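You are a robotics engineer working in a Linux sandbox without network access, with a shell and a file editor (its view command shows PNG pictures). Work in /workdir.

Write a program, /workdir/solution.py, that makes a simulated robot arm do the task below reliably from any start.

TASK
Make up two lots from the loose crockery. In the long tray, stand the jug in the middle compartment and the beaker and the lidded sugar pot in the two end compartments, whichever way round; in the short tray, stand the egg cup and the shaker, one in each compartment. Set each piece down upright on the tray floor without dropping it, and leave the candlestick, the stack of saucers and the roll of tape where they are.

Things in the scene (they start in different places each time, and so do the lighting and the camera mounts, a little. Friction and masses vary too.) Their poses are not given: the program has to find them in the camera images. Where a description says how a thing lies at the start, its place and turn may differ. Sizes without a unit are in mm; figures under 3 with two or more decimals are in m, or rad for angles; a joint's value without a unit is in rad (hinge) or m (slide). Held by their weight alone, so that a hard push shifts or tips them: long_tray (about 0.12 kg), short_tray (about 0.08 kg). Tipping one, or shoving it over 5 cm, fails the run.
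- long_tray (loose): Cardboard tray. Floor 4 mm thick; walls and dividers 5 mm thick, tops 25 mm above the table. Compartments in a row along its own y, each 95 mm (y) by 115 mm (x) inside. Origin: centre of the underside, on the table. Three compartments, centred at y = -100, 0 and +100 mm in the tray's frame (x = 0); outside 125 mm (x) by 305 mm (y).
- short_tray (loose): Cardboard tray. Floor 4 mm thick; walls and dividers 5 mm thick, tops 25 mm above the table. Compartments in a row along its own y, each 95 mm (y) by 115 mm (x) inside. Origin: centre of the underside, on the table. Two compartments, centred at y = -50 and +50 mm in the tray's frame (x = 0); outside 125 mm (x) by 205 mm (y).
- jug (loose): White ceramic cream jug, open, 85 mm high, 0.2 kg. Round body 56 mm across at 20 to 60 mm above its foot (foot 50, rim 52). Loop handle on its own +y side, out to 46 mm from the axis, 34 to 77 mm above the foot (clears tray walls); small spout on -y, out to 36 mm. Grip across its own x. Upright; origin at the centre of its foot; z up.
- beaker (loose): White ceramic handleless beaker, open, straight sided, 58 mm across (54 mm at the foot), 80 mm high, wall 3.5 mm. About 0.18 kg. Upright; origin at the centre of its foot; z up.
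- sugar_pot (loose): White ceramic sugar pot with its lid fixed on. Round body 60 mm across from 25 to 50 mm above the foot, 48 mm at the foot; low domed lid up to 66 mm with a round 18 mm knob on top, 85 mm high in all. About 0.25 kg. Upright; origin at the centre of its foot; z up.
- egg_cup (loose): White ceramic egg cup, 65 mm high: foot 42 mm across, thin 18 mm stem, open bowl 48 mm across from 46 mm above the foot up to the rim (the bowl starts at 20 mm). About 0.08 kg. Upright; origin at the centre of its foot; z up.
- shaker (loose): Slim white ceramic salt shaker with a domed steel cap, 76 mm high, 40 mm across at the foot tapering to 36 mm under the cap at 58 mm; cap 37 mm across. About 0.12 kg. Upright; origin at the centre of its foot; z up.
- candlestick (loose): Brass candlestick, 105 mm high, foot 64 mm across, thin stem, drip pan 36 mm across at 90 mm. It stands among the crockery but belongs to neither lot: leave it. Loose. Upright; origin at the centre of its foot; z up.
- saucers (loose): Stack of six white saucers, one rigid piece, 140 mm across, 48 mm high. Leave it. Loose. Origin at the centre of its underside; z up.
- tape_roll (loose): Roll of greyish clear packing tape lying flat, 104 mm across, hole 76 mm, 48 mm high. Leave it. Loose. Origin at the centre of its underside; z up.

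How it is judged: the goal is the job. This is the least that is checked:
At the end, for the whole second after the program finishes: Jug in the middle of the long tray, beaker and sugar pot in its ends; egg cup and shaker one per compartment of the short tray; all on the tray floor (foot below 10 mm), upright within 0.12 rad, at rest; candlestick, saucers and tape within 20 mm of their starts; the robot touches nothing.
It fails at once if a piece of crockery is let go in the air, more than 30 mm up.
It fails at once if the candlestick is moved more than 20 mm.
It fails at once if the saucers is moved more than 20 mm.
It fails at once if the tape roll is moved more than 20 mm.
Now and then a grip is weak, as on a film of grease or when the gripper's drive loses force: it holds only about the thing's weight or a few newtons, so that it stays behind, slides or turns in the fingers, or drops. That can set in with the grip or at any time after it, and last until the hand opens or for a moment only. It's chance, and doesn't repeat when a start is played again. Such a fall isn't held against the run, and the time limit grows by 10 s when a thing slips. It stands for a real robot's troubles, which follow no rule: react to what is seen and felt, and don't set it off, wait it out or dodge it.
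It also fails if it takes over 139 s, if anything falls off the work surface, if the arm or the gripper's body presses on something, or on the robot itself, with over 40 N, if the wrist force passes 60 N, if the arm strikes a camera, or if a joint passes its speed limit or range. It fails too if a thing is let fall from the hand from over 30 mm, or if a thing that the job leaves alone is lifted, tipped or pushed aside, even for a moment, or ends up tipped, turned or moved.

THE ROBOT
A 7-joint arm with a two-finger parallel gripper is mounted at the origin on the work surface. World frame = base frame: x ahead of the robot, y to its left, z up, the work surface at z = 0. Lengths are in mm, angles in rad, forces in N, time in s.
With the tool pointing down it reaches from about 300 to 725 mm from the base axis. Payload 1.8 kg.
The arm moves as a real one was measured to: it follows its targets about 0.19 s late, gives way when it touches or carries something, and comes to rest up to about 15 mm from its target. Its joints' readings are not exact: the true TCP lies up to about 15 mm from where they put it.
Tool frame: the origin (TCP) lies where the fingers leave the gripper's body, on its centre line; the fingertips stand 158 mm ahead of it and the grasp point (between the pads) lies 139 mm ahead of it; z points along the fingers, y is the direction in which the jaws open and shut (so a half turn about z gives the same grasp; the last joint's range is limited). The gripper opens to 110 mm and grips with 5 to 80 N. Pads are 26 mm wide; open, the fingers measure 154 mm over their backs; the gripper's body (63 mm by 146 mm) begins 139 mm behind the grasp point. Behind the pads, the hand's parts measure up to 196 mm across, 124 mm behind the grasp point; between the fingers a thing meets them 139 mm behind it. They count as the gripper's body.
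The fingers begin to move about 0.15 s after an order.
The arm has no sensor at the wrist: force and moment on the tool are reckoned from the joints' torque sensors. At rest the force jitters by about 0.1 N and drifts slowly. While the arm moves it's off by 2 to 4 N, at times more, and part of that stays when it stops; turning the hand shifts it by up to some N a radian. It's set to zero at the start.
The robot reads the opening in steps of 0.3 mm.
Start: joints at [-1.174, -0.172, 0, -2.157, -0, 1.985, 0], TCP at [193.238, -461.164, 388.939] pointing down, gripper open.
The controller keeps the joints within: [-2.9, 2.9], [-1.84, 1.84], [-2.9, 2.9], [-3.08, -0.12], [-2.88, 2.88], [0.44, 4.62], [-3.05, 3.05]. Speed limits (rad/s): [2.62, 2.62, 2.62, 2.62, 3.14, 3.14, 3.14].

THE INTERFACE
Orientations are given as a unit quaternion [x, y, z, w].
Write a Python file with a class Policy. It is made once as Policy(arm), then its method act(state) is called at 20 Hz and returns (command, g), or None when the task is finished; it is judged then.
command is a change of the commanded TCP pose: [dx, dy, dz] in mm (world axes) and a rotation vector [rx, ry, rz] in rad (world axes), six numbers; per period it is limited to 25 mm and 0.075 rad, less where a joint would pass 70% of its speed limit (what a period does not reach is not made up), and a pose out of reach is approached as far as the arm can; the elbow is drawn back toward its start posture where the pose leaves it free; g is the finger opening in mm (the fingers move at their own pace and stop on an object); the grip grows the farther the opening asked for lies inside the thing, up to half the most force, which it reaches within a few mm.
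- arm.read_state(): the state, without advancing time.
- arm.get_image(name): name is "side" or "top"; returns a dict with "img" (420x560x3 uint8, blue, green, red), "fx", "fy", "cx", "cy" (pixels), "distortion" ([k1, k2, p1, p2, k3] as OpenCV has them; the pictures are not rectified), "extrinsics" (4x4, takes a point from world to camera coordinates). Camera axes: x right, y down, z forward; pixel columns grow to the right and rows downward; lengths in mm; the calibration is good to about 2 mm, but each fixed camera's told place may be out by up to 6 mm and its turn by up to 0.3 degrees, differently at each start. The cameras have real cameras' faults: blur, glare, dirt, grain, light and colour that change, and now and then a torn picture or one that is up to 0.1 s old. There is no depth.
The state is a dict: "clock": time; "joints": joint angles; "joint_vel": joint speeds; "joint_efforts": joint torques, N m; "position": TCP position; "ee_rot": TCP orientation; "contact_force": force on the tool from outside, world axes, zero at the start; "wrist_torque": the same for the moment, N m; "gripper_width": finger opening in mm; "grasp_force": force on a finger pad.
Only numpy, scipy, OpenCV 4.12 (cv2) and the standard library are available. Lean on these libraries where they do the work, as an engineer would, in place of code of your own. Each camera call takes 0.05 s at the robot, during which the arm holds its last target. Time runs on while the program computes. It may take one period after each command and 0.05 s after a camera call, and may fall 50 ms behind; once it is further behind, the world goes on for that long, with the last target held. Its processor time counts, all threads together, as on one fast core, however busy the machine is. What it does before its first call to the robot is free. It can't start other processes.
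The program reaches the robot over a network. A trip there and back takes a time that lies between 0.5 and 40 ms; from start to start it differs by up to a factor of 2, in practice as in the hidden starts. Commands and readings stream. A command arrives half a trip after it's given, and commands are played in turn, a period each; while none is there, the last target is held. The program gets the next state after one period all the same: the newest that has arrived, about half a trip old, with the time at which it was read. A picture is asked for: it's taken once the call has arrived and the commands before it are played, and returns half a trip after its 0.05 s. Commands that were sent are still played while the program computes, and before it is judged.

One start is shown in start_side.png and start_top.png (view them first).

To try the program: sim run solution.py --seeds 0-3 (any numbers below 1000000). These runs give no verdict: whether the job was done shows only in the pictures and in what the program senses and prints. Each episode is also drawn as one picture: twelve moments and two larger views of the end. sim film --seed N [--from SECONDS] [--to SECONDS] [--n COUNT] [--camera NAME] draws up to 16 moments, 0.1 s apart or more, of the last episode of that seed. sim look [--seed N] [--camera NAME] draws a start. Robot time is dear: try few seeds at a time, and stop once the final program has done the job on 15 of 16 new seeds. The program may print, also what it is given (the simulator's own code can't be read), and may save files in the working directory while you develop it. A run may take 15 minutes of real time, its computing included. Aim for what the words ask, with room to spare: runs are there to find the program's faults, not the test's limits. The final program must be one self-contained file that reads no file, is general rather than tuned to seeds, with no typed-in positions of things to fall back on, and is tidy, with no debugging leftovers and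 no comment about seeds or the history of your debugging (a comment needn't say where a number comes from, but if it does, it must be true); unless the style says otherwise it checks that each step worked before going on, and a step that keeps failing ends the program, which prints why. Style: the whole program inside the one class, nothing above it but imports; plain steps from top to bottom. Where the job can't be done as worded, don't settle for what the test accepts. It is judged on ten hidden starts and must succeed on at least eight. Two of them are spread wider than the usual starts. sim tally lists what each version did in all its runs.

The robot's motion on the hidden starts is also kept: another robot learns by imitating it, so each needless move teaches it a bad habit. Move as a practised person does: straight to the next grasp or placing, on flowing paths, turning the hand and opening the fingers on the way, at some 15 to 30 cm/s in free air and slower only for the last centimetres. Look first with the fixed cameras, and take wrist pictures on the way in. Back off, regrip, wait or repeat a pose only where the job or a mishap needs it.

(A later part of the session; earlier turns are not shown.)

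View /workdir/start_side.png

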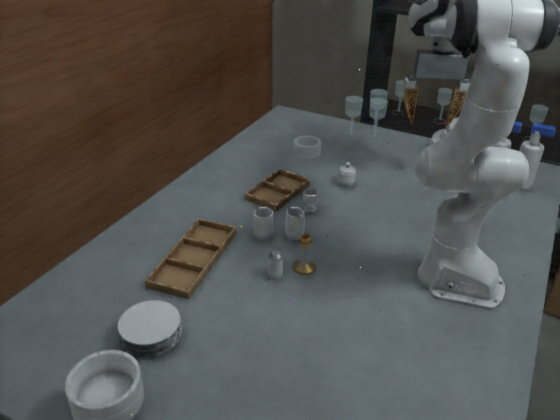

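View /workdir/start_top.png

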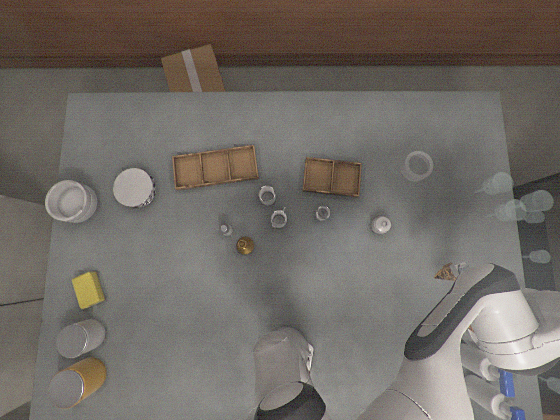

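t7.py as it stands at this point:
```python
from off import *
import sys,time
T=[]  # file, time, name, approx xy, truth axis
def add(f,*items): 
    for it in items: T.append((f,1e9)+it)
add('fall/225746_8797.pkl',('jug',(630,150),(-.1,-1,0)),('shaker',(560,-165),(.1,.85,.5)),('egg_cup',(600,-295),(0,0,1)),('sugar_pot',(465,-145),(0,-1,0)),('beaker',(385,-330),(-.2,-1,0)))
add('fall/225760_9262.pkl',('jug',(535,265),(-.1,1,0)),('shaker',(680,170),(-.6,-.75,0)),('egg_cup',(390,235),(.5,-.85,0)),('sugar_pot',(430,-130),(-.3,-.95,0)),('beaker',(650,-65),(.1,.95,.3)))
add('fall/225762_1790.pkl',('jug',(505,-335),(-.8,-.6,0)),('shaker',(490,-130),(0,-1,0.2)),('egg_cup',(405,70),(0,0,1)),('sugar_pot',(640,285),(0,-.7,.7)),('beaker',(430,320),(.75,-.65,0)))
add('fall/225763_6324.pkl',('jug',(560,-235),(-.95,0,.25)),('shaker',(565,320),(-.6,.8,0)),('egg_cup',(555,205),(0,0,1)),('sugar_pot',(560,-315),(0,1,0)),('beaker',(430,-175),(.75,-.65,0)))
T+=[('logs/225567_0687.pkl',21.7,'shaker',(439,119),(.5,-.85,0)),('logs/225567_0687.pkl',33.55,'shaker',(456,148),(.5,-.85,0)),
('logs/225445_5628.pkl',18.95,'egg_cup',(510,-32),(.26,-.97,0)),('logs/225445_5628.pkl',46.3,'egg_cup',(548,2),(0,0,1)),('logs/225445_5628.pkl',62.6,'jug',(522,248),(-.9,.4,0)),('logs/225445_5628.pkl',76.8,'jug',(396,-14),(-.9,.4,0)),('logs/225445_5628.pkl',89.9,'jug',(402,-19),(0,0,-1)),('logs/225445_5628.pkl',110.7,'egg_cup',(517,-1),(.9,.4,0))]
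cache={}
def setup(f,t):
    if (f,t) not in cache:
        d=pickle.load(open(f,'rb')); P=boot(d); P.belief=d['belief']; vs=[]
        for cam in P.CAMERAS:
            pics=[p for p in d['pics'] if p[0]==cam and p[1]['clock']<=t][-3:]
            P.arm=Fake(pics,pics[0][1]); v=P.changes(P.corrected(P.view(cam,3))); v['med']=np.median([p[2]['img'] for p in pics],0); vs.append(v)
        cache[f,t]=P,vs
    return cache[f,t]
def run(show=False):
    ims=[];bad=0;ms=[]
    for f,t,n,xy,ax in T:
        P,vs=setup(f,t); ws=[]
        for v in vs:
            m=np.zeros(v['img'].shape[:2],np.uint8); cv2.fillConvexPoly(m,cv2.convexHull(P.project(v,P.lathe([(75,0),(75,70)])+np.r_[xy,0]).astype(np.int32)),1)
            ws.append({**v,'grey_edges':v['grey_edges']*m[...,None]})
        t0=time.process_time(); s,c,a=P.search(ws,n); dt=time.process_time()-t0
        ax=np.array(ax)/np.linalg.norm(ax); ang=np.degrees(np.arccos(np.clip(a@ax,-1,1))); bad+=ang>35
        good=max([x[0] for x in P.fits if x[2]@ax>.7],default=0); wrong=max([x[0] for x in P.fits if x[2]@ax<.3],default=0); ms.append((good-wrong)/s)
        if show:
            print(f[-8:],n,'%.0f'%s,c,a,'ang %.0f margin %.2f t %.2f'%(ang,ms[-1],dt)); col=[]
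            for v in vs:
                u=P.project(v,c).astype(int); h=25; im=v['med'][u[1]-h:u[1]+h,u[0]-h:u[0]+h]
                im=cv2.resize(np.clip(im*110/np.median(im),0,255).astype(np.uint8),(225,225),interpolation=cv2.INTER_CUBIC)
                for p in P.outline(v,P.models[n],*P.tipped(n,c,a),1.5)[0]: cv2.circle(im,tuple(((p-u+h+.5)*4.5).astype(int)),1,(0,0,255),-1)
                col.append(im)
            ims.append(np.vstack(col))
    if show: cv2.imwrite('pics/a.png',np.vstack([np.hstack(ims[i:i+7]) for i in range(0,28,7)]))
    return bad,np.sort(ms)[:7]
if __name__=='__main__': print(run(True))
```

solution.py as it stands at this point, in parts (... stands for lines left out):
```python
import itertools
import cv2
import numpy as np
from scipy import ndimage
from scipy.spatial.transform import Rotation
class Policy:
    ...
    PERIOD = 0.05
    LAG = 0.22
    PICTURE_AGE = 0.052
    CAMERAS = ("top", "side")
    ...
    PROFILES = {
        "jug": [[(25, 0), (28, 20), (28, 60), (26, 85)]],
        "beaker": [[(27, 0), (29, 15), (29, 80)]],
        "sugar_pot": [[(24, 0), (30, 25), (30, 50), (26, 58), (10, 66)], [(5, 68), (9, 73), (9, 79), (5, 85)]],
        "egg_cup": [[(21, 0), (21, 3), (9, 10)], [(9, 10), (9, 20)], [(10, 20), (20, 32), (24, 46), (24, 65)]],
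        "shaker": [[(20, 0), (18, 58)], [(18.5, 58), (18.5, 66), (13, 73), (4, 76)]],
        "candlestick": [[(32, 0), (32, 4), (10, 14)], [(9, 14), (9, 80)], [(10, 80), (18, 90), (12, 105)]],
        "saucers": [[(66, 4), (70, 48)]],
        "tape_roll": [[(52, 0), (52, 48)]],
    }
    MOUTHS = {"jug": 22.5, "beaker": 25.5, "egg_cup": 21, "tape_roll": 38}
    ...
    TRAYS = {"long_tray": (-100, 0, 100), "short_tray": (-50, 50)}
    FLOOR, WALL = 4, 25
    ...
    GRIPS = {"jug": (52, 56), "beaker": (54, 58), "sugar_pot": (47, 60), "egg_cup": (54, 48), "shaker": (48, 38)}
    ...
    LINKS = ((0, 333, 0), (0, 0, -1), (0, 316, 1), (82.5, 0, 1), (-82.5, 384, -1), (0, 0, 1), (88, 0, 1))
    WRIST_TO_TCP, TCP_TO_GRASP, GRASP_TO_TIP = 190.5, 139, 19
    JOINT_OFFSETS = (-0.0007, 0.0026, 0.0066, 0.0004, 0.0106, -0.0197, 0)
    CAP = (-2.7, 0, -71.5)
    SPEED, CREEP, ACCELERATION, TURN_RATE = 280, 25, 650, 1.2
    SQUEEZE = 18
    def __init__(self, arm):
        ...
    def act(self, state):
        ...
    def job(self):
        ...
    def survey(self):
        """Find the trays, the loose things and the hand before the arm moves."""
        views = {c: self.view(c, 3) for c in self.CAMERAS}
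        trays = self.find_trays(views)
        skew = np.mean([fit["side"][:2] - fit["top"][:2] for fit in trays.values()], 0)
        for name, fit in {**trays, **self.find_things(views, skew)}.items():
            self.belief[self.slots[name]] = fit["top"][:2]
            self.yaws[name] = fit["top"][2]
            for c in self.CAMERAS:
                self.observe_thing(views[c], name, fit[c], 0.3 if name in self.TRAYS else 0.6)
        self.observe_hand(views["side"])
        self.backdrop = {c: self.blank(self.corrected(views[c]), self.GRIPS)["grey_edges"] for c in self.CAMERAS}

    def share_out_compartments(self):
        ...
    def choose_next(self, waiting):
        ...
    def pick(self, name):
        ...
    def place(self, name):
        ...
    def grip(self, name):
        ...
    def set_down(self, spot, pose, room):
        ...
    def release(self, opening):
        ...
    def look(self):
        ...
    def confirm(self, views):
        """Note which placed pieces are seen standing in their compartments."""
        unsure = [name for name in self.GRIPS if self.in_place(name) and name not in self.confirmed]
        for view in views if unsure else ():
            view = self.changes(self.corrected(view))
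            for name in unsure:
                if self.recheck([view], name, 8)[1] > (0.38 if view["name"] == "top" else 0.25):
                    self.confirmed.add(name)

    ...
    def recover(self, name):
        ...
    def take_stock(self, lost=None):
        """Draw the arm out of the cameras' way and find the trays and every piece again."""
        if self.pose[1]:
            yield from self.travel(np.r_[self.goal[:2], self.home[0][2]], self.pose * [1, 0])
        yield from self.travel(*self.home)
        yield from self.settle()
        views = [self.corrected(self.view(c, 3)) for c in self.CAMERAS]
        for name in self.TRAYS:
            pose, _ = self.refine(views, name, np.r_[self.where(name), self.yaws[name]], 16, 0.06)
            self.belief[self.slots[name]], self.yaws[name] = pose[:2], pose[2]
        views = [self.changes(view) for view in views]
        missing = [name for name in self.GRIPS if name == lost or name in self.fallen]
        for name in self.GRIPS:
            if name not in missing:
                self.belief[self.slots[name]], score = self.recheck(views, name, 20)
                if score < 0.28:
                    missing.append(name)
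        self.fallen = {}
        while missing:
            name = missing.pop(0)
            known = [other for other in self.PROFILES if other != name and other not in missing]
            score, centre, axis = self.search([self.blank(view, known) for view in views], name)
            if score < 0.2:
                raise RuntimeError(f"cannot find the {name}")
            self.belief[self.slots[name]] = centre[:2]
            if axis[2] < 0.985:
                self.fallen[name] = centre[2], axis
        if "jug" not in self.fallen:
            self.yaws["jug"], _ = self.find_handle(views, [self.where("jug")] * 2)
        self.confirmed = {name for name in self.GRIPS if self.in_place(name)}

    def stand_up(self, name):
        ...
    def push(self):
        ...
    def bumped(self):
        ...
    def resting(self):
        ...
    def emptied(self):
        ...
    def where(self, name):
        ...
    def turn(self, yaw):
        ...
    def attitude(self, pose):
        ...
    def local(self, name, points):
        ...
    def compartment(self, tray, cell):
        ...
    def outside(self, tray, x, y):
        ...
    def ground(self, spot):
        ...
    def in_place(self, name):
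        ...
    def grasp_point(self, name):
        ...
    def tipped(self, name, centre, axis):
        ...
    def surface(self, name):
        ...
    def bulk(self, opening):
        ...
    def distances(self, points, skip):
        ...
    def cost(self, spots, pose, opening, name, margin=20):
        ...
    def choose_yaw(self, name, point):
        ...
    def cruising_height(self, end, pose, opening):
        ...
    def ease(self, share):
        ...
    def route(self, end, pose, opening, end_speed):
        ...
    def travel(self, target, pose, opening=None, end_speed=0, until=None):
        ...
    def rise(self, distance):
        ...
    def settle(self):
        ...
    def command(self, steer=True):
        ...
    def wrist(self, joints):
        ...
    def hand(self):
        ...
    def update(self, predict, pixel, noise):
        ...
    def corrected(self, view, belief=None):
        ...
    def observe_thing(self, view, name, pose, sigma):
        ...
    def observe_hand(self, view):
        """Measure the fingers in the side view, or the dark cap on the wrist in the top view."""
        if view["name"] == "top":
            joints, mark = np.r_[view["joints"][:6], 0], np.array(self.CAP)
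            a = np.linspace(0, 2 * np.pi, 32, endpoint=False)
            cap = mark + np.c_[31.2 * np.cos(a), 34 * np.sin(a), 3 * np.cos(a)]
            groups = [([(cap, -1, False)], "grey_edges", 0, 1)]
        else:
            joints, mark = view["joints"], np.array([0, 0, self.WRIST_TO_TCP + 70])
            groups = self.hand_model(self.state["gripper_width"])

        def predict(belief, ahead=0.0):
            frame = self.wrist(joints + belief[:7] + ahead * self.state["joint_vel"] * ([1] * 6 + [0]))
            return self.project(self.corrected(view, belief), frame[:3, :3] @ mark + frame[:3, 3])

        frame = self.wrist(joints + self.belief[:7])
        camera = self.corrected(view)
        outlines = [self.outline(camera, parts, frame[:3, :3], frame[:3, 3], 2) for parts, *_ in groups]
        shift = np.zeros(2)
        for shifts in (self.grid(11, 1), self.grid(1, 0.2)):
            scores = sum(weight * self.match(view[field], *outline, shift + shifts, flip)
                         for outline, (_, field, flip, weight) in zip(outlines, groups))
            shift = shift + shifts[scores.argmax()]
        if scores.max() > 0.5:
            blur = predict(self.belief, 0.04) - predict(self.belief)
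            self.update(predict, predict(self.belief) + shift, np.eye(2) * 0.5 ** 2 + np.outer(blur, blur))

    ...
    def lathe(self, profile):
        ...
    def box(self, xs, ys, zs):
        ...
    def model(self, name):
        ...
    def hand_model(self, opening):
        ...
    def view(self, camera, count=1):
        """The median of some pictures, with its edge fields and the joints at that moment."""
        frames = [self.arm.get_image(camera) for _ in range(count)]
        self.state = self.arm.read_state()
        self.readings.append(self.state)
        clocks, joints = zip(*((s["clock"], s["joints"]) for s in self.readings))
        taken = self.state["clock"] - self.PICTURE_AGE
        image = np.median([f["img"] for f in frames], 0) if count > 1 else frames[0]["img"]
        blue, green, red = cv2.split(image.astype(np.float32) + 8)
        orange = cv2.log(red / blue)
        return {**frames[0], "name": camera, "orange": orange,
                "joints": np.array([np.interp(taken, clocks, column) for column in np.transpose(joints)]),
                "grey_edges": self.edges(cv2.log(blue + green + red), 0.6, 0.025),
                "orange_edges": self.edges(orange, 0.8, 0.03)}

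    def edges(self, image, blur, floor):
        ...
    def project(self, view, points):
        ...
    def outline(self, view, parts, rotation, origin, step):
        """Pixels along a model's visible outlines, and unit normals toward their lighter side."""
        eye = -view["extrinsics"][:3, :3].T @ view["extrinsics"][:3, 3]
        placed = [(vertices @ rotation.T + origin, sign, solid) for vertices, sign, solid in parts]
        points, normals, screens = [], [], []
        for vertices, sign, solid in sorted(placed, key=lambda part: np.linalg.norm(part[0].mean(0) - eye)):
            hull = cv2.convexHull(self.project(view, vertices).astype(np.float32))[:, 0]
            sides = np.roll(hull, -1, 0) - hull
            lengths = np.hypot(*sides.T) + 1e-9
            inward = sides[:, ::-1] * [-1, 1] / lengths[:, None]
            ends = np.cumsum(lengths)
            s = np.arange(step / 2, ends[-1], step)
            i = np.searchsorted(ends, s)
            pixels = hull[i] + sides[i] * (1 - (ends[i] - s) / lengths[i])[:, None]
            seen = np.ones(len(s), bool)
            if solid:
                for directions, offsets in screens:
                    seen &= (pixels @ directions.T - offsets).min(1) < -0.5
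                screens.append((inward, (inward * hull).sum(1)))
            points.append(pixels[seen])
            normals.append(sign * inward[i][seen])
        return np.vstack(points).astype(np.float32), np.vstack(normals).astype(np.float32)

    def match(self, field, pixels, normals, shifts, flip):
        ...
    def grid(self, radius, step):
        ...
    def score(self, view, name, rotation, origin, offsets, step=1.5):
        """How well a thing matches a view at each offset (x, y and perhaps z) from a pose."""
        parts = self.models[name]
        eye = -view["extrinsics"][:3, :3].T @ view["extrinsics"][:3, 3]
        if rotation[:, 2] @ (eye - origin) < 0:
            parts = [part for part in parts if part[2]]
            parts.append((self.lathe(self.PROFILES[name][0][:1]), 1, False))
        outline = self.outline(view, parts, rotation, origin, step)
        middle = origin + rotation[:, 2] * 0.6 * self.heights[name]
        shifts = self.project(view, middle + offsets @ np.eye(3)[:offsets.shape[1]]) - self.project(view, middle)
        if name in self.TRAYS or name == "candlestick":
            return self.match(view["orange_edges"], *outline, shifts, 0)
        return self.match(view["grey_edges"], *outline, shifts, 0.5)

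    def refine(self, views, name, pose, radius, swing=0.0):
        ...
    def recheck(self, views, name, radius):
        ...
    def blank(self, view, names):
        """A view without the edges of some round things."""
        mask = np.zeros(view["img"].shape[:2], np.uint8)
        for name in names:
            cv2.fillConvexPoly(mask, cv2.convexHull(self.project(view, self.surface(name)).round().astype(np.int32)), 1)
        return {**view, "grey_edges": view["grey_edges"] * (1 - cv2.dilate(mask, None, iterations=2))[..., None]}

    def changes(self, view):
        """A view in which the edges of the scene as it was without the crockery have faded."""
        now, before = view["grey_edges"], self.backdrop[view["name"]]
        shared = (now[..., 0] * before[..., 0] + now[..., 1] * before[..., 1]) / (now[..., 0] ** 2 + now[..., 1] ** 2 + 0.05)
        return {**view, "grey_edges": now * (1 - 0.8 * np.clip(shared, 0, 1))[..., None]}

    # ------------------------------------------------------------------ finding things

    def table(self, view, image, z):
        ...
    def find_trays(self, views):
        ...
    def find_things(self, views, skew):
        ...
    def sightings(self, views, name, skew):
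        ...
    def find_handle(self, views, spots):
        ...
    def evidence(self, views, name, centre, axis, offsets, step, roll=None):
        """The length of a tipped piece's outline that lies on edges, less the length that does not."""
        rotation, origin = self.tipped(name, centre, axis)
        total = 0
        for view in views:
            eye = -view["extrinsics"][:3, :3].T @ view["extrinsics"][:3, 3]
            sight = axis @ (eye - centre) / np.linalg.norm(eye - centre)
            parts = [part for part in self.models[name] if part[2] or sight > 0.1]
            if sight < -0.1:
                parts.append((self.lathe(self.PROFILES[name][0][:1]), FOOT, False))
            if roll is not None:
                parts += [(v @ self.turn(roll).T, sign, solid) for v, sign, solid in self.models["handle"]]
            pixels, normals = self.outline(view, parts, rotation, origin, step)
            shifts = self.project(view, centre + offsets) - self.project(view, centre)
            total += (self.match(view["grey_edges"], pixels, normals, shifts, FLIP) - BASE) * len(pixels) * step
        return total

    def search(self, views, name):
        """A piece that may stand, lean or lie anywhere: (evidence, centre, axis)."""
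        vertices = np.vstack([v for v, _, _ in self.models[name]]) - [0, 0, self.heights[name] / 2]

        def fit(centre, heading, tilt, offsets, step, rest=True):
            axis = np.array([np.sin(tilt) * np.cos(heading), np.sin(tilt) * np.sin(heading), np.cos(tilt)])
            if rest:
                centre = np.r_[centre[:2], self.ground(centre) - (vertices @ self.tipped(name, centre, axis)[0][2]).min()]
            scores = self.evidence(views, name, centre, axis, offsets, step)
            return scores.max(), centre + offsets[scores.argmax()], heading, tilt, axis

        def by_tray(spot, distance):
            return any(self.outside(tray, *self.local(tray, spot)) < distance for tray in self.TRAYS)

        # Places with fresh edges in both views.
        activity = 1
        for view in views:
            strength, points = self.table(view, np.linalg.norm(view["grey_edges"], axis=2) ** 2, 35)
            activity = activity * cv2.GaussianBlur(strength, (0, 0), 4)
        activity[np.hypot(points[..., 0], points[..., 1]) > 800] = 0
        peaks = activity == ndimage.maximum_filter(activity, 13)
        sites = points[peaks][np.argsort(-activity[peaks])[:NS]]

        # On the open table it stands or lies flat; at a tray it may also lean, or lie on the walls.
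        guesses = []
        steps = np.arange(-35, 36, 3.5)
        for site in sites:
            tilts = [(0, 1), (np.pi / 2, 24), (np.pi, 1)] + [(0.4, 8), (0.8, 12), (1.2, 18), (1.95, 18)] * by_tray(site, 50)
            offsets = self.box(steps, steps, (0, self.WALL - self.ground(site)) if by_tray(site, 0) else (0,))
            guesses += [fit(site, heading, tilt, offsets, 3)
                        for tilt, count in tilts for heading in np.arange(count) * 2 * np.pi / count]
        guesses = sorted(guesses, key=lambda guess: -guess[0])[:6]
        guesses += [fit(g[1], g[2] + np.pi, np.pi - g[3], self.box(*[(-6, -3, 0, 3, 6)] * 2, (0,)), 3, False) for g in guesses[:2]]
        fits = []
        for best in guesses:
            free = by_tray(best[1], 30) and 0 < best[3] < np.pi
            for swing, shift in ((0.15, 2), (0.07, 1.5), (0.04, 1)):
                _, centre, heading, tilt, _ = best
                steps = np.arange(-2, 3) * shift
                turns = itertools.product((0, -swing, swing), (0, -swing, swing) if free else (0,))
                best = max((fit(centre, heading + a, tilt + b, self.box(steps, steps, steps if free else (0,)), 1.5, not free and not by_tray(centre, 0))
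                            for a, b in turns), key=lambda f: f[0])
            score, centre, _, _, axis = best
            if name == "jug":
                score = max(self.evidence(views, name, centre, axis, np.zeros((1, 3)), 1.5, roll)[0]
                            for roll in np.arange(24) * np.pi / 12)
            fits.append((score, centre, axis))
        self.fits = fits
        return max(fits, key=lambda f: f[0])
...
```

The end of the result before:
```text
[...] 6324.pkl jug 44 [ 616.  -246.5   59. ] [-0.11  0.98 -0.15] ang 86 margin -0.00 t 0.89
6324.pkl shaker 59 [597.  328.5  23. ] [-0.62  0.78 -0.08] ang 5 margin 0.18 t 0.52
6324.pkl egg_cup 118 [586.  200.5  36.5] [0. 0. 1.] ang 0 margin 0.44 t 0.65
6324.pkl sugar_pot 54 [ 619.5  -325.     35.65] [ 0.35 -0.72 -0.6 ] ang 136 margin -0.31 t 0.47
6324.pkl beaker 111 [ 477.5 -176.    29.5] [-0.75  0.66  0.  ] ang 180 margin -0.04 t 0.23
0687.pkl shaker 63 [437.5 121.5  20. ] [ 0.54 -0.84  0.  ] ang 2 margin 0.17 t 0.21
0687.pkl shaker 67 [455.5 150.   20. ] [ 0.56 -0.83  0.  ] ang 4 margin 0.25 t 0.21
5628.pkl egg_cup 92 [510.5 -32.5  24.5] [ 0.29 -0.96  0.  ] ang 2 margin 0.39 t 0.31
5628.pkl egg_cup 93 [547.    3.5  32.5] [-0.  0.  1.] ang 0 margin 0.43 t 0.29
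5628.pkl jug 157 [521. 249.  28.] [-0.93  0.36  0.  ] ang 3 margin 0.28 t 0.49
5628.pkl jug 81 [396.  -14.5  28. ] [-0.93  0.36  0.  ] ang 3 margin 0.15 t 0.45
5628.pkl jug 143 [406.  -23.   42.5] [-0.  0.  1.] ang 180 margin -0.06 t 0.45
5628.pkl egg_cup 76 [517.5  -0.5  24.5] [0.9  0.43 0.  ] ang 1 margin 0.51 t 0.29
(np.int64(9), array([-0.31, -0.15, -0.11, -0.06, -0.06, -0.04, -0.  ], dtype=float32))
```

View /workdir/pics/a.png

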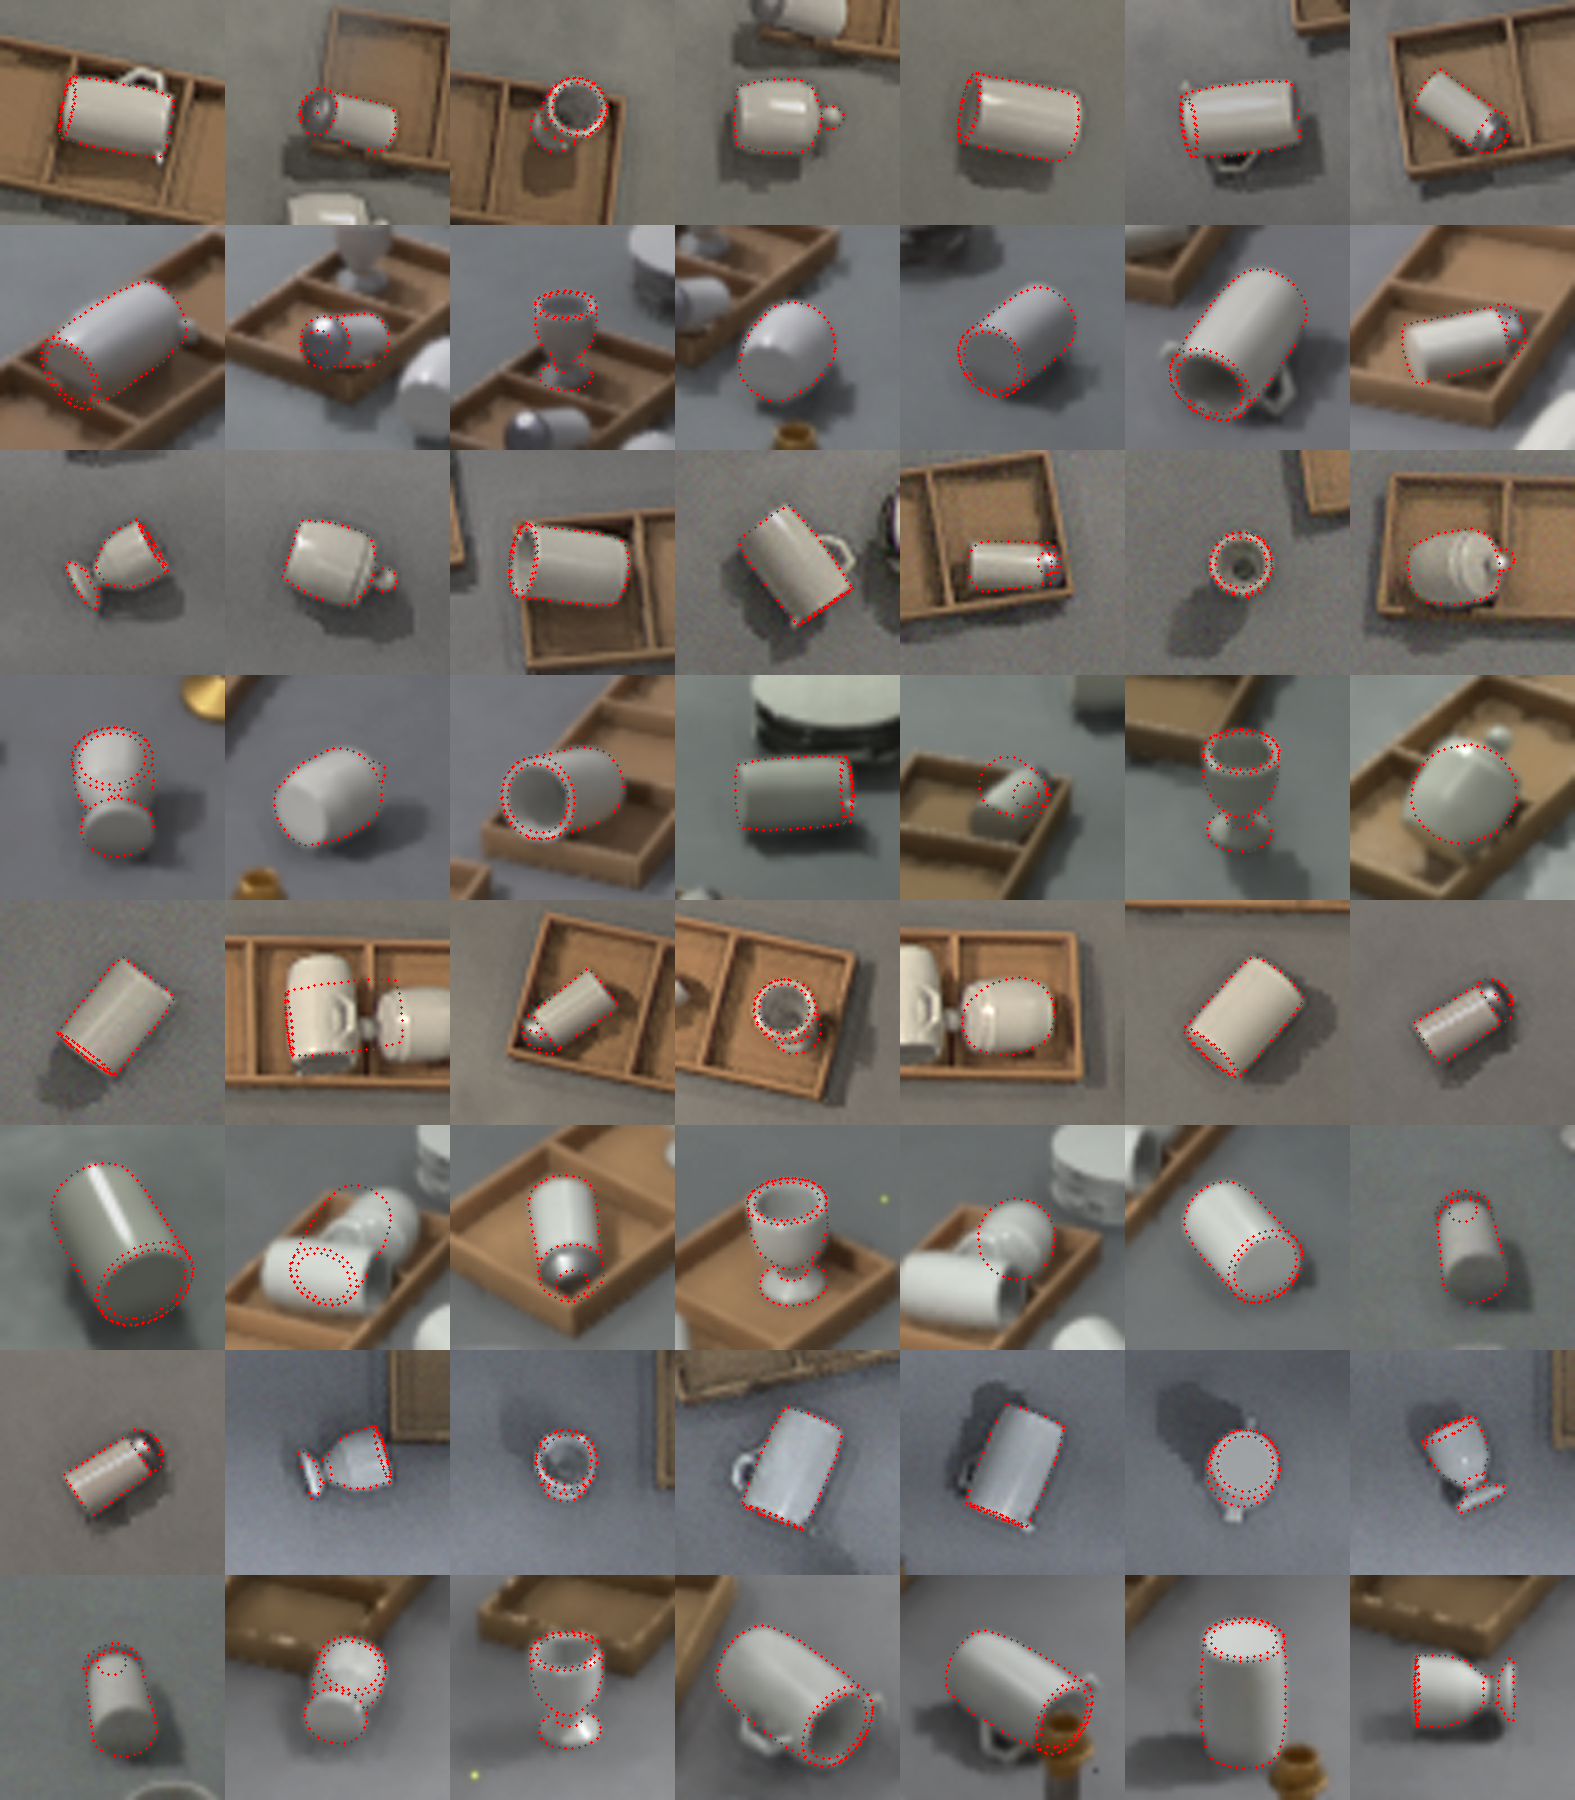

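```bash
cd /workdir; python3 - <<'E'
s=open('solution.py').read()
def sub(a,b):
    global s
    assert a in s,a
    s=s.replace(a,b)
sub('''            parts = [part for part in self.models[name] if part[2] or sight > 0.1]
            if sight < -0.1:
                parts.append((self.lathe(self.PROFILES[name][0][:1]), FOOT, False))
''','''            parts = [part for part in self.models[name] if part[2]]
''')
sub('"orange": orange,','"orange": orange, "grey": grey,')
sub('''self.edges(cv2.log(blue + green + red), 0.6''','''self.edges(grey, 0.6''')
sub("        orange = cv2.log(red / blue)\n","        grey, orange = cv2.log(blue + green + red), cv2.log(red / blue)\n")
open('solution.py','w').write(s)
E
cat > t8.py <<'E'
from t7 import *
for fl in (.5,.25,0):
  for b in (0.05,.12,.2):
    solution.FLIP=fl; solution.BASE=b; print(fl,b,run())
solution.FLIP=.5; solution.BASE=.12
print(run(True))
for f,t,n,xy,ax in T:
    if n not in('jug','beaker'): continue
    P,vs=setup(f,t); ws=[]
    for v in vs:
        m=np.zeros(v['img'].shape[:2],np.uint8); cv2.fillConvexPoly(m,cv2.convexHull(P.project(v,P.lathe([(75,0),(75,70)])+np.r_[xy,0]).astype(np.int32)),1)
        ws.append({**v,'grey_edges':v['grey_edges']*m[...,None]})
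    s,c,a=P.search(ws,n); a=a*np.sign(a@ax); print(f[-8:],n,end=' ')
    for v in vs:
        eye=-v['extrinsics'][:3,:3].T@v['extrinsics'][:3,3]; sight=a@(eye-c)/np.linalg.norm(eye-c)
        Rm,o=P.tipped(n,c,a*np.sign(sight)); h=P.heights[n]
        g=lambda rs:cv2.remap(v['grey'],P.project(v,P.lathe([(r,h) for r in rs])@Rm.T+o)[None].astype(np.float32),None,1)[0]
        i=g((5,10,14,18)); r=g((P.MOUTHS[n]+1.5,))
        print('| %s %5.2f std %.3f rim %.3f q %.3f'%(v['name'],sight,i.std(),np.median(r)-i.mean(),np.percentile(r,25)-i.mean()),end=' ')
    print()
E
python3 t8.py
```

```text
0.5 0.05 (np.int64(4), array([-0.06, -0.02, -0.02,  0.01,  0.02,  0.04,  0.04], dtype=float32))
0.5 0.12 (np.int64(5), array([-0.08, -0.08, -0.02, -0.01,  0.02,  0.03,  0.04], dtype=float32))
0.5 0.2 (np.int64(5), array([-1.3 , -0.11, -0.09, -0.01,  0.  ,  0.02,  0.03], dtype=float32))
0.25 0.05 (np.int64(3), array([-0.12, -0.1 ,  0.  ,  0.01,  0.02,  0.02,  0.03], dtype=float32))
0.25 0.12 (np.int64(4), array([-0.21, -0.14, -0.01,  0.  ,  0.01,  0.02,  0.03], dtype=float32))
0.25 0.2 (np.int64(6), array([-8.63, -0.14, -0.07, -0.07, -0.06, -0.  ,  0.02], dtype=float32))
0 0.05 (np.int64(4), array([-0.13, -0.11, -0.01,  0.01,  0.02,  0.03,  0.04], dtype=float32))
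0 0.12 (np.int64(5), array([-0.18, -0.17, -0.09, -0.02,  0.  ,  0.01,  0.03], dtype=float32))
0 0.2 (np.int64(6), array([-0.16, -0.15, -0.12, -0.07, -0.01,  0.01,  0.03], dtype=float32))
8797.pkl jug 67 [677.5 133.5  32. ] [0.15 0.99 0.08] ang 175 margin -0.02 t 0.58
8797.pkl shaker 47 [ 576.5  -182.     39.41] [0.09 0.9  0.43] ang 5 margin 0.14 t 0.42
8797.pkl egg_cup 14 [ 569.5 -249.5   24.5] [-0.08 -1.    0.03] ang 88 margin -0.08 t 0.59
8797.pkl sugar_pot 68 [ 485.5 -180.    30. ] [ 0. -1.  0.] ang 0 margin 0.21 t 0.18
8797.pkl beaker 70 [ 406.5 -352.5   29.5] [-0.15 -0.99  0.  ] ang 3 margin 0.05 t 0.15
9262.pkl jug 76 [550.5 250.5  28. ] [-0.11  0.99  0.  ] ang 1 margin 0.06 t 0.38
9262.pkl shaker 47 [675.5 162.5  23.5] [-0.57 -0.82 -0.07] ang 6 margin 0.19 t 0.41
9262.pkl egg_cup 69 [410.5 230.   24.5] [ 0.5  -0.87  0.  ] ang 1 margin 0.57 t 0.22
9262.pkl sugar_pot 88 [ 445.  -142.5   30. ] [-0.3  -0.95  0.  ] ang 0 margin 0.28 t 0.19
9262.pkl beaker 81 [646.   -75.5   42.16] [0.04 0.93 0.36] ang 5 margin 0.07 t 0.35
1790.pkl jug 79 [ 508.5 -361.5   28. ] [-0.84 -0.54  0.  ] ang 4 margin 0.06 t 0.38
1790.pkl shaker 32 [ 508.  -136.5   24. ] [-0.04  1.   -0.04] ang 171 margin -0.08 t 0.43
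1790.pkl egg_cup 29 [413.5  54.   32.5] [-0.  0.  1.] ang 0 margin 0.32 t 0.23
1790.pkl sugar_pot 60 [659.   253.5   43.77] [-0.08 -0.88  0.46] ang 18 margin 0.10 t 0.45
1790.pkl beaker 92 [450.5 302.5  29.5] [ 0.78 -0.62  0.  ] ang 2 margin 0.02 t 0.16
6324.pkl jug 27 [ 640.5 -232.    37. ] [0.99 0.11 0.  ] ang 164 margin -0.01 t 0.65
6324.pkl shaker 54 [596.  328.5  24. ] [-0.62  0.78 -0.07] ang 4 margin 0.18 t 0.42
6324.pkl egg_cup 62 [584.5  204.5   41.61] [ 0.08 -0.11  0.99] ang 8 margin 0.54 t 0.47
6324.pkl sugar_pot 37 [ 612.5  -308.     46.33] [-0.24  0.75  0.61] ang 41 margin 0.04 t 0.44
6324.pkl beaker 88 [ 477.5 -176.    29.5] [ 0.74 -0.68  0.  ] ang 2 margin 0.03 t 0.16
0687.pkl shaker 61 [437. 122.  20.] [ 0.54 -0.84  0.  ] ang 2 margin 0.11 t 0.19
0687.pkl shaker 65 [455.5 150.5  20. ] [ 0.56 -0.83  0.  ] ang 4 margin 0.20 t 0.18
5628.pkl egg_cup 76 [510.5 -32.5  24.5] [ 0.26 -0.97  0.  ] ang 0 margin 0.61 t 0.23
5628.pkl egg_cup 59 [547.5   3.5  32.5] [0. 0. 1.] ang 0 margin 0.40 t 0.23
5628.pkl jug 106 [521.  249.5  28. ] [-0.93  0.36  0.  ] ang 3 margin 0.13 t 0.38
5628.pkl jug 77 [395.5 -14.   28. ] [-0.93  0.36  0.  ] ang 3 margin 0.07 t 0.38
5628.pkl jug 73 [406.  -23.   42.5] [ 0.  0. -1.] ang 0 margin 0.06 t 0.38
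5628.pkl egg_cup 69 [517.    0.   24.5] [0.9  0.43 0.  ] ang 1 margin 0.58 t 0.24
(np.int64(5), array([-0.08, -0.08, -0.02, -0.01,  0.02,  0.03,  0.04], dtype=float32))
8797.pkl jug | top  0.07 std 0.064 rim -0.057 q -0.117 | side -0.62 std 0.148 rim -0.084 q -0.245 
8797.pkl beaker | top -0.28 std 0.049 rim 0.075 q -0.054 | side -0.77 std 0.027 rim 0.008 q -0.102 
9262.pkl jug | top -0.19 std 0.144 rim -0.016 q -0.175 | side  0.69 std 0.172 rim 0.446 q 0.411 
9262.pkl beaker | top  0.39 std 0.144 rim 0.174 q 0.026 | side  0.85 std 0.091 rim 0.417 q 0.378 
1790.pkl jug | top  0.01 std 0.150 rim 0.053 q -0.237 | side -0.17 std 0.034 rim -0.017 q -0.078 
1790.pkl beaker | top  0.05 std 0.031 rim -0.022 q -0.088 | side -0.71 std 0.036 rim 0.133 q -0.140 
6324.pkl jug | top  0.26 std 0.110 rim -0.113 q -0.300 | side  0.31 std 0.129 rim -0.124 q -0.378 
6324.pkl beaker | top -0.23 std 0.063 rim -0.098 q -0.172 | side -0.78 std 0.026 rim -0.124 q -0.223 
5628.pkl jug | top  0.11 std 0.100 rim -0.072 q -0.158 | side  0.65 std 0.124 rim 0.313 q 0.155 
5628.pkl jug | top  0.09 std 0.077 rim -0.086 q -0.173 | side  0.58 std 0.258 rim 0.430 q -0.047 
5628.pkl jug | top -0.99 std 0.004 rim -0.041 q -0.077 | side -0.56 std 0.013 rim -0.213 q -0.249
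```

```bash
cd /workdir; python3 - <<'E'
s=open('solution.py').read()
def sub(a,b):
    global s
    assert a in s,a
    s=s.replace(a,b)
sub('''            parts = [part for part in self.models[name] if part[2]]
''','''            parts = [part for part in self.models[name] if part[2] or (part[1] < 0 and sight > RING)]
''')
sub('''self.blank(self.corrected(views[c]), self.GRIPS)["grey_edges"]''','''self.blank(self.paleness(views[c]), self.GRIPS)["grey_edges"]''')
sub('''    def changes(self, view):
        """A view in which the edges of the scene as it was without the crockery have faded."""
''','''    def paleness(self, view):
        """A corrected view whose grey edges also tell white from the trays' brown."""
        return {**self.corrected(view), "grey_edges": self.edges(view["grey"] - OR * view["orange"], 0.6, 0.025)}

    def changes(self, view):
        """The same, with the edges of the scene as it was without the crockery faded out."""
        view = self.paleness(view)
''')
sub("view = self.changes(self.corrected(view))","view = self.changes(view)")
sub('''        views = [self.corrected(self.view(c, 3)) for c in self.CAMERAS]
        for name in self.TRAYS:
            pose, _ = self.refine(views, name,''','''        views = [self.view(c, 3) for c in self.CAMERAS]
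        for name in self.TRAYS:
            pose, _ = self.refine([self.corrected(view) for view in views], name,''')
sub('''            fits.append((score, centre, axis))''','''            fits.append((score + sum(self.hollowness(view, name, centre, axis) for view in views), centre, axis))''')
sub('''    def search(''','''    def hollowness(self, view, name, centre, axis):
        """Evidence for or against an open end that would face the camera: a light rim round a dark inside."""
        sight = self.sight(view, centre, axis)
        if name not in self.MOUTHS or sight < 0.3:
            return 0
        rotation, origin = self.tipped(name, centre, axis)
        rings = self.lathe([(self.MOUTHS[name] * share, self.heights[name]) for share in (1.07, 0.7, 0.5, 0.3)])
        pixels = self.project(view, rings @ rotation.T + origin).astype(np.float32).reshape(4, -1, 2)
        shades = cv2.remap(view["grey"], pixels, None, cv2.INTER_LINEAR)
        return HW * sight * (np.clip(np.median(shades[0]) - shades[1:].mean(), 0, 0.3) - 0.15)

    def eye(self, view):
        return -view["extrinsics"][:3, :3].T @ view["extrinsics"][:3, 3]

    def sight(self, view, centre, axis):
        """The cosine of the angle between an axis and the line to the camera."""
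        return axis @ (self.eye(view) - centre) / np.linalg.norm(self.eye(view) - centre)

    def search(''')
sub('''            eye = -view["extrinsics"][:3, :3].T @ view["extrinsics"][:3, 3]
            sight = axis @ (eye - centre) / np.linalg.norm(eye - centre)
''','''            sight = self.sight(view, centre, axis)
''')
s+="OR,RING,HW=.6,.3,100\n"
open('solution.py','w').write(s)
E
sed -i 's/P.changes(P.corrected(P.view(cam,3)))/P.changes(P.view(cam,3))/' t7.py
cat > t8.py <<'E'
from t7 import *
for o in (0,.6,1.2):
  solution.OR=o; cache.clear()
  for ring in (.3,2):
   for fl,b in ((.3,0.0),(.3,.08)):
    solution.RING=ring; solution.FLIP=fl; solution.BASE=b; print(o,ring,fl,b,run(),flush=True)
E
python3 t8.py
```

```text
0 0.3 0.3 0.0 (np.int64(4), array([-0.15, -0.08, -0.  , -0.  ,  0.03,  0.03,  0.05]))
0 0.3 0.3 0.08 (np.int64(3), array([-0.14, -0.11,  0.02,  0.04,  0.04,  0.06,  0.07]))
0 2 0.3 0.0 (np.int64(1), array([-0.08,  0.01,  0.03,  0.03,  0.05,  0.06,  0.07]))
0 2 0.3 0.08 (np.int64(3), array([-0.11, -0.01,  0.02,  0.03,  0.04,  0.06,  0.09]))
0.6 0.3 0.3 0.0 (np.int64(4), array([-0.15, -0.05, -0.03, -0.02,  0.01,  0.04,  0.05]))
0.6 0.3 0.3 0.08 (np.int64(3), array([-0.14, -0.07, -0.04,  0.02,  0.06,  0.06,  0.06]))
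0.6 2 0.3 0.0 (np.int64(2), array([-0.05, -0.03,  0.05,  0.05,  0.05,  0.07,  0.07]))
0.6 2 0.3 0.08 (np.int64(2), array([-0.07, -0.04,  0.05,  0.06,  0.06,  0.06,  0.09]))
1.2 0.3 0.3 0.0 (np.int64(5), array([-0.16, -0.09, -0.04, -0.03, -0.01,  0.01,  0.04]))
1.2 0.3 0.3 0.08 (np.int64(4), array([-0.15, -0.11, -0.05, -0.02,  0.  ,  0.04,  0.08]))
1.2 2 0.3 0.0 (np.int64(3), array([-0.09, -0.03, -0.01,  0.04,  0.04,  0.06,  0.07]))
1.2 2 0.3 0.08 (np.int64(3), array([-0.11, -0.05, -0.02,  0.04,  0.07,  0.08,  0.09]))
```

```bash
cd /workdir; cat > t8.py <<'E'
from t7 import *
solution.OR=.5; solution.RING=2; solution.FLIP=.3; solution.BASE=.03; print(run(True))
E
python3 t8.py
```

View /workdir/pics/a.png

```text
8797.pkl jug 89 [677.5 134.   31.5] [-0.15 -0.99 -0.07] ang 5 margin 0.11 t 0.56
8797.pkl shaker 58 [ 573.5  -201.5    32.05] [-0.09 -0.91 -0.41] ang 174 margin -0.01 t 0.40
8797.pkl egg_cup 32 [ 622.5 -319.    57.5] [0. 0. 1.] ang 0 margin 0.13 t 0.59
8797.pkl sugar_pot 78 [ 485.5 -180.    30. ] [ 0. -1.  0.] ang 0 margin 0.17 t 0.19
8797.pkl beaker 78 [ 407.  -352.    29.5] [-0.18 -0.98  0.  ] ang 1 margin 0.16 t 0.16
9262.pkl jug 102 [550.5 250.   28. ] [-0.11  0.99  0.  ] ang 1 margin 0.15 t 0.37
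9262.pkl shaker 61 [675.5 162.5  23.5] [-0.57 -0.82 -0.07] ang 6 margin 0.11 t 0.44
9262.pkl egg_cup 79 [410.5 230.   24.5] [ 0.5  -0.87  0.  ] ang 1 margin 0.47 t 0.23
9262.pkl sugar_pot 98 [ 445.  -142.5   30. ] [-0.3  -0.95  0.  ] ang 0 margin 0.24 t 0.20
9262.pkl beaker 110 [646.   -75.5   41.66] [0.04 0.93 0.36] ang 5 margin 0.17 t 0.36
1790.pkl jug 91 [ 508.5 -360.5   28. ] [-0.84 -0.54  0.  ] ang 4 margin 0.06 t 0.37
1790.pkl shaker 45 [ 507.5 -136.5   24.5] [-0.04  1.   -0.04] ang 171 margin -0.06 t 0.42
1790.pkl egg_cup 58 [413.   55.   32.5] [-0.  0.  1.] ang 0 margin 0.54 t 0.23
1790.pkl sugar_pot 81 [658.5  253.5   45.33] [-0.22 -0.81  0.55] ang 17 margin 0.07 t 0.43
1790.pkl beaker 97 [450.5 302.5  29.5] [ 0.78 -0.62  0.  ] ang 2 margin 0.05 t 0.16
6324.pkl jug 49 [ 625. -235.   35.] [-0.99 -0.04  0.11] ang 9 margin 0.14 t 0.64
6324.pkl shaker 67 [596.  328.5  24. ] [-0.65  0.76 -0.07] ang 5 margin 0.07 t 0.43
6324.pkl egg_cup 107 [586.5 201.5  36.5] [0. 0. 1.] ang 0 margin 0.54 t 0.47
6324.pkl sugar_pot 56 [ 615.5 -304.    36.5] [-0.12  0.99  0.08] ang 8 margin 0.08 t 0.42
6324.pkl beaker 101 [ 477.5 -176.    29.5] [ 0.74 -0.68  0.  ] ang 2 margin 0.14 t 0.16
0687.pkl shaker 70 [437. 122.  20.] [ 0.54 -0.84  0.  ] ang 2 margin 0.08 t 0.19
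0687.pkl shaker 74 [455.5 150.   20. ] [ 0.56 -0.83  0.  ] ang 4 margin 0.14 t 0.19
5628.pkl egg_cup 88 [510.5 -32.5  24.5] [ 0.26 -0.97  0.  ] ang 0 margin 0.54 t 0.27
5628.pkl egg_cup 89 [547.5   2.5  32.5] [-0.  0.  1.] ang 0 margin 0.48 t 0.25
5628.pkl jug 136 [521.  249.5  28. ] [-0.93  0.36  0.  ] ang 3 margin 0.19 t 0.41
5628.pkl jug 102 [396.5 -14.   28. ] [-0.92  0.4   0.  ] ang 0 margin 0.15 t 0.43
5628.pkl jug 87 [405.5 -23.   42.5] [-0.  0. -1.] ang 0 margin 0.32 t 0.41
5628.pkl egg_cup 82 [517.    0.   24.5] [0.9  0.43 0.  ] ang 1 margin 0.61 t 0.25
(np.int64(2), array([-0.06, -0.01,  0.05,  0.06,  0.07,  0.07,  0.08]))
```

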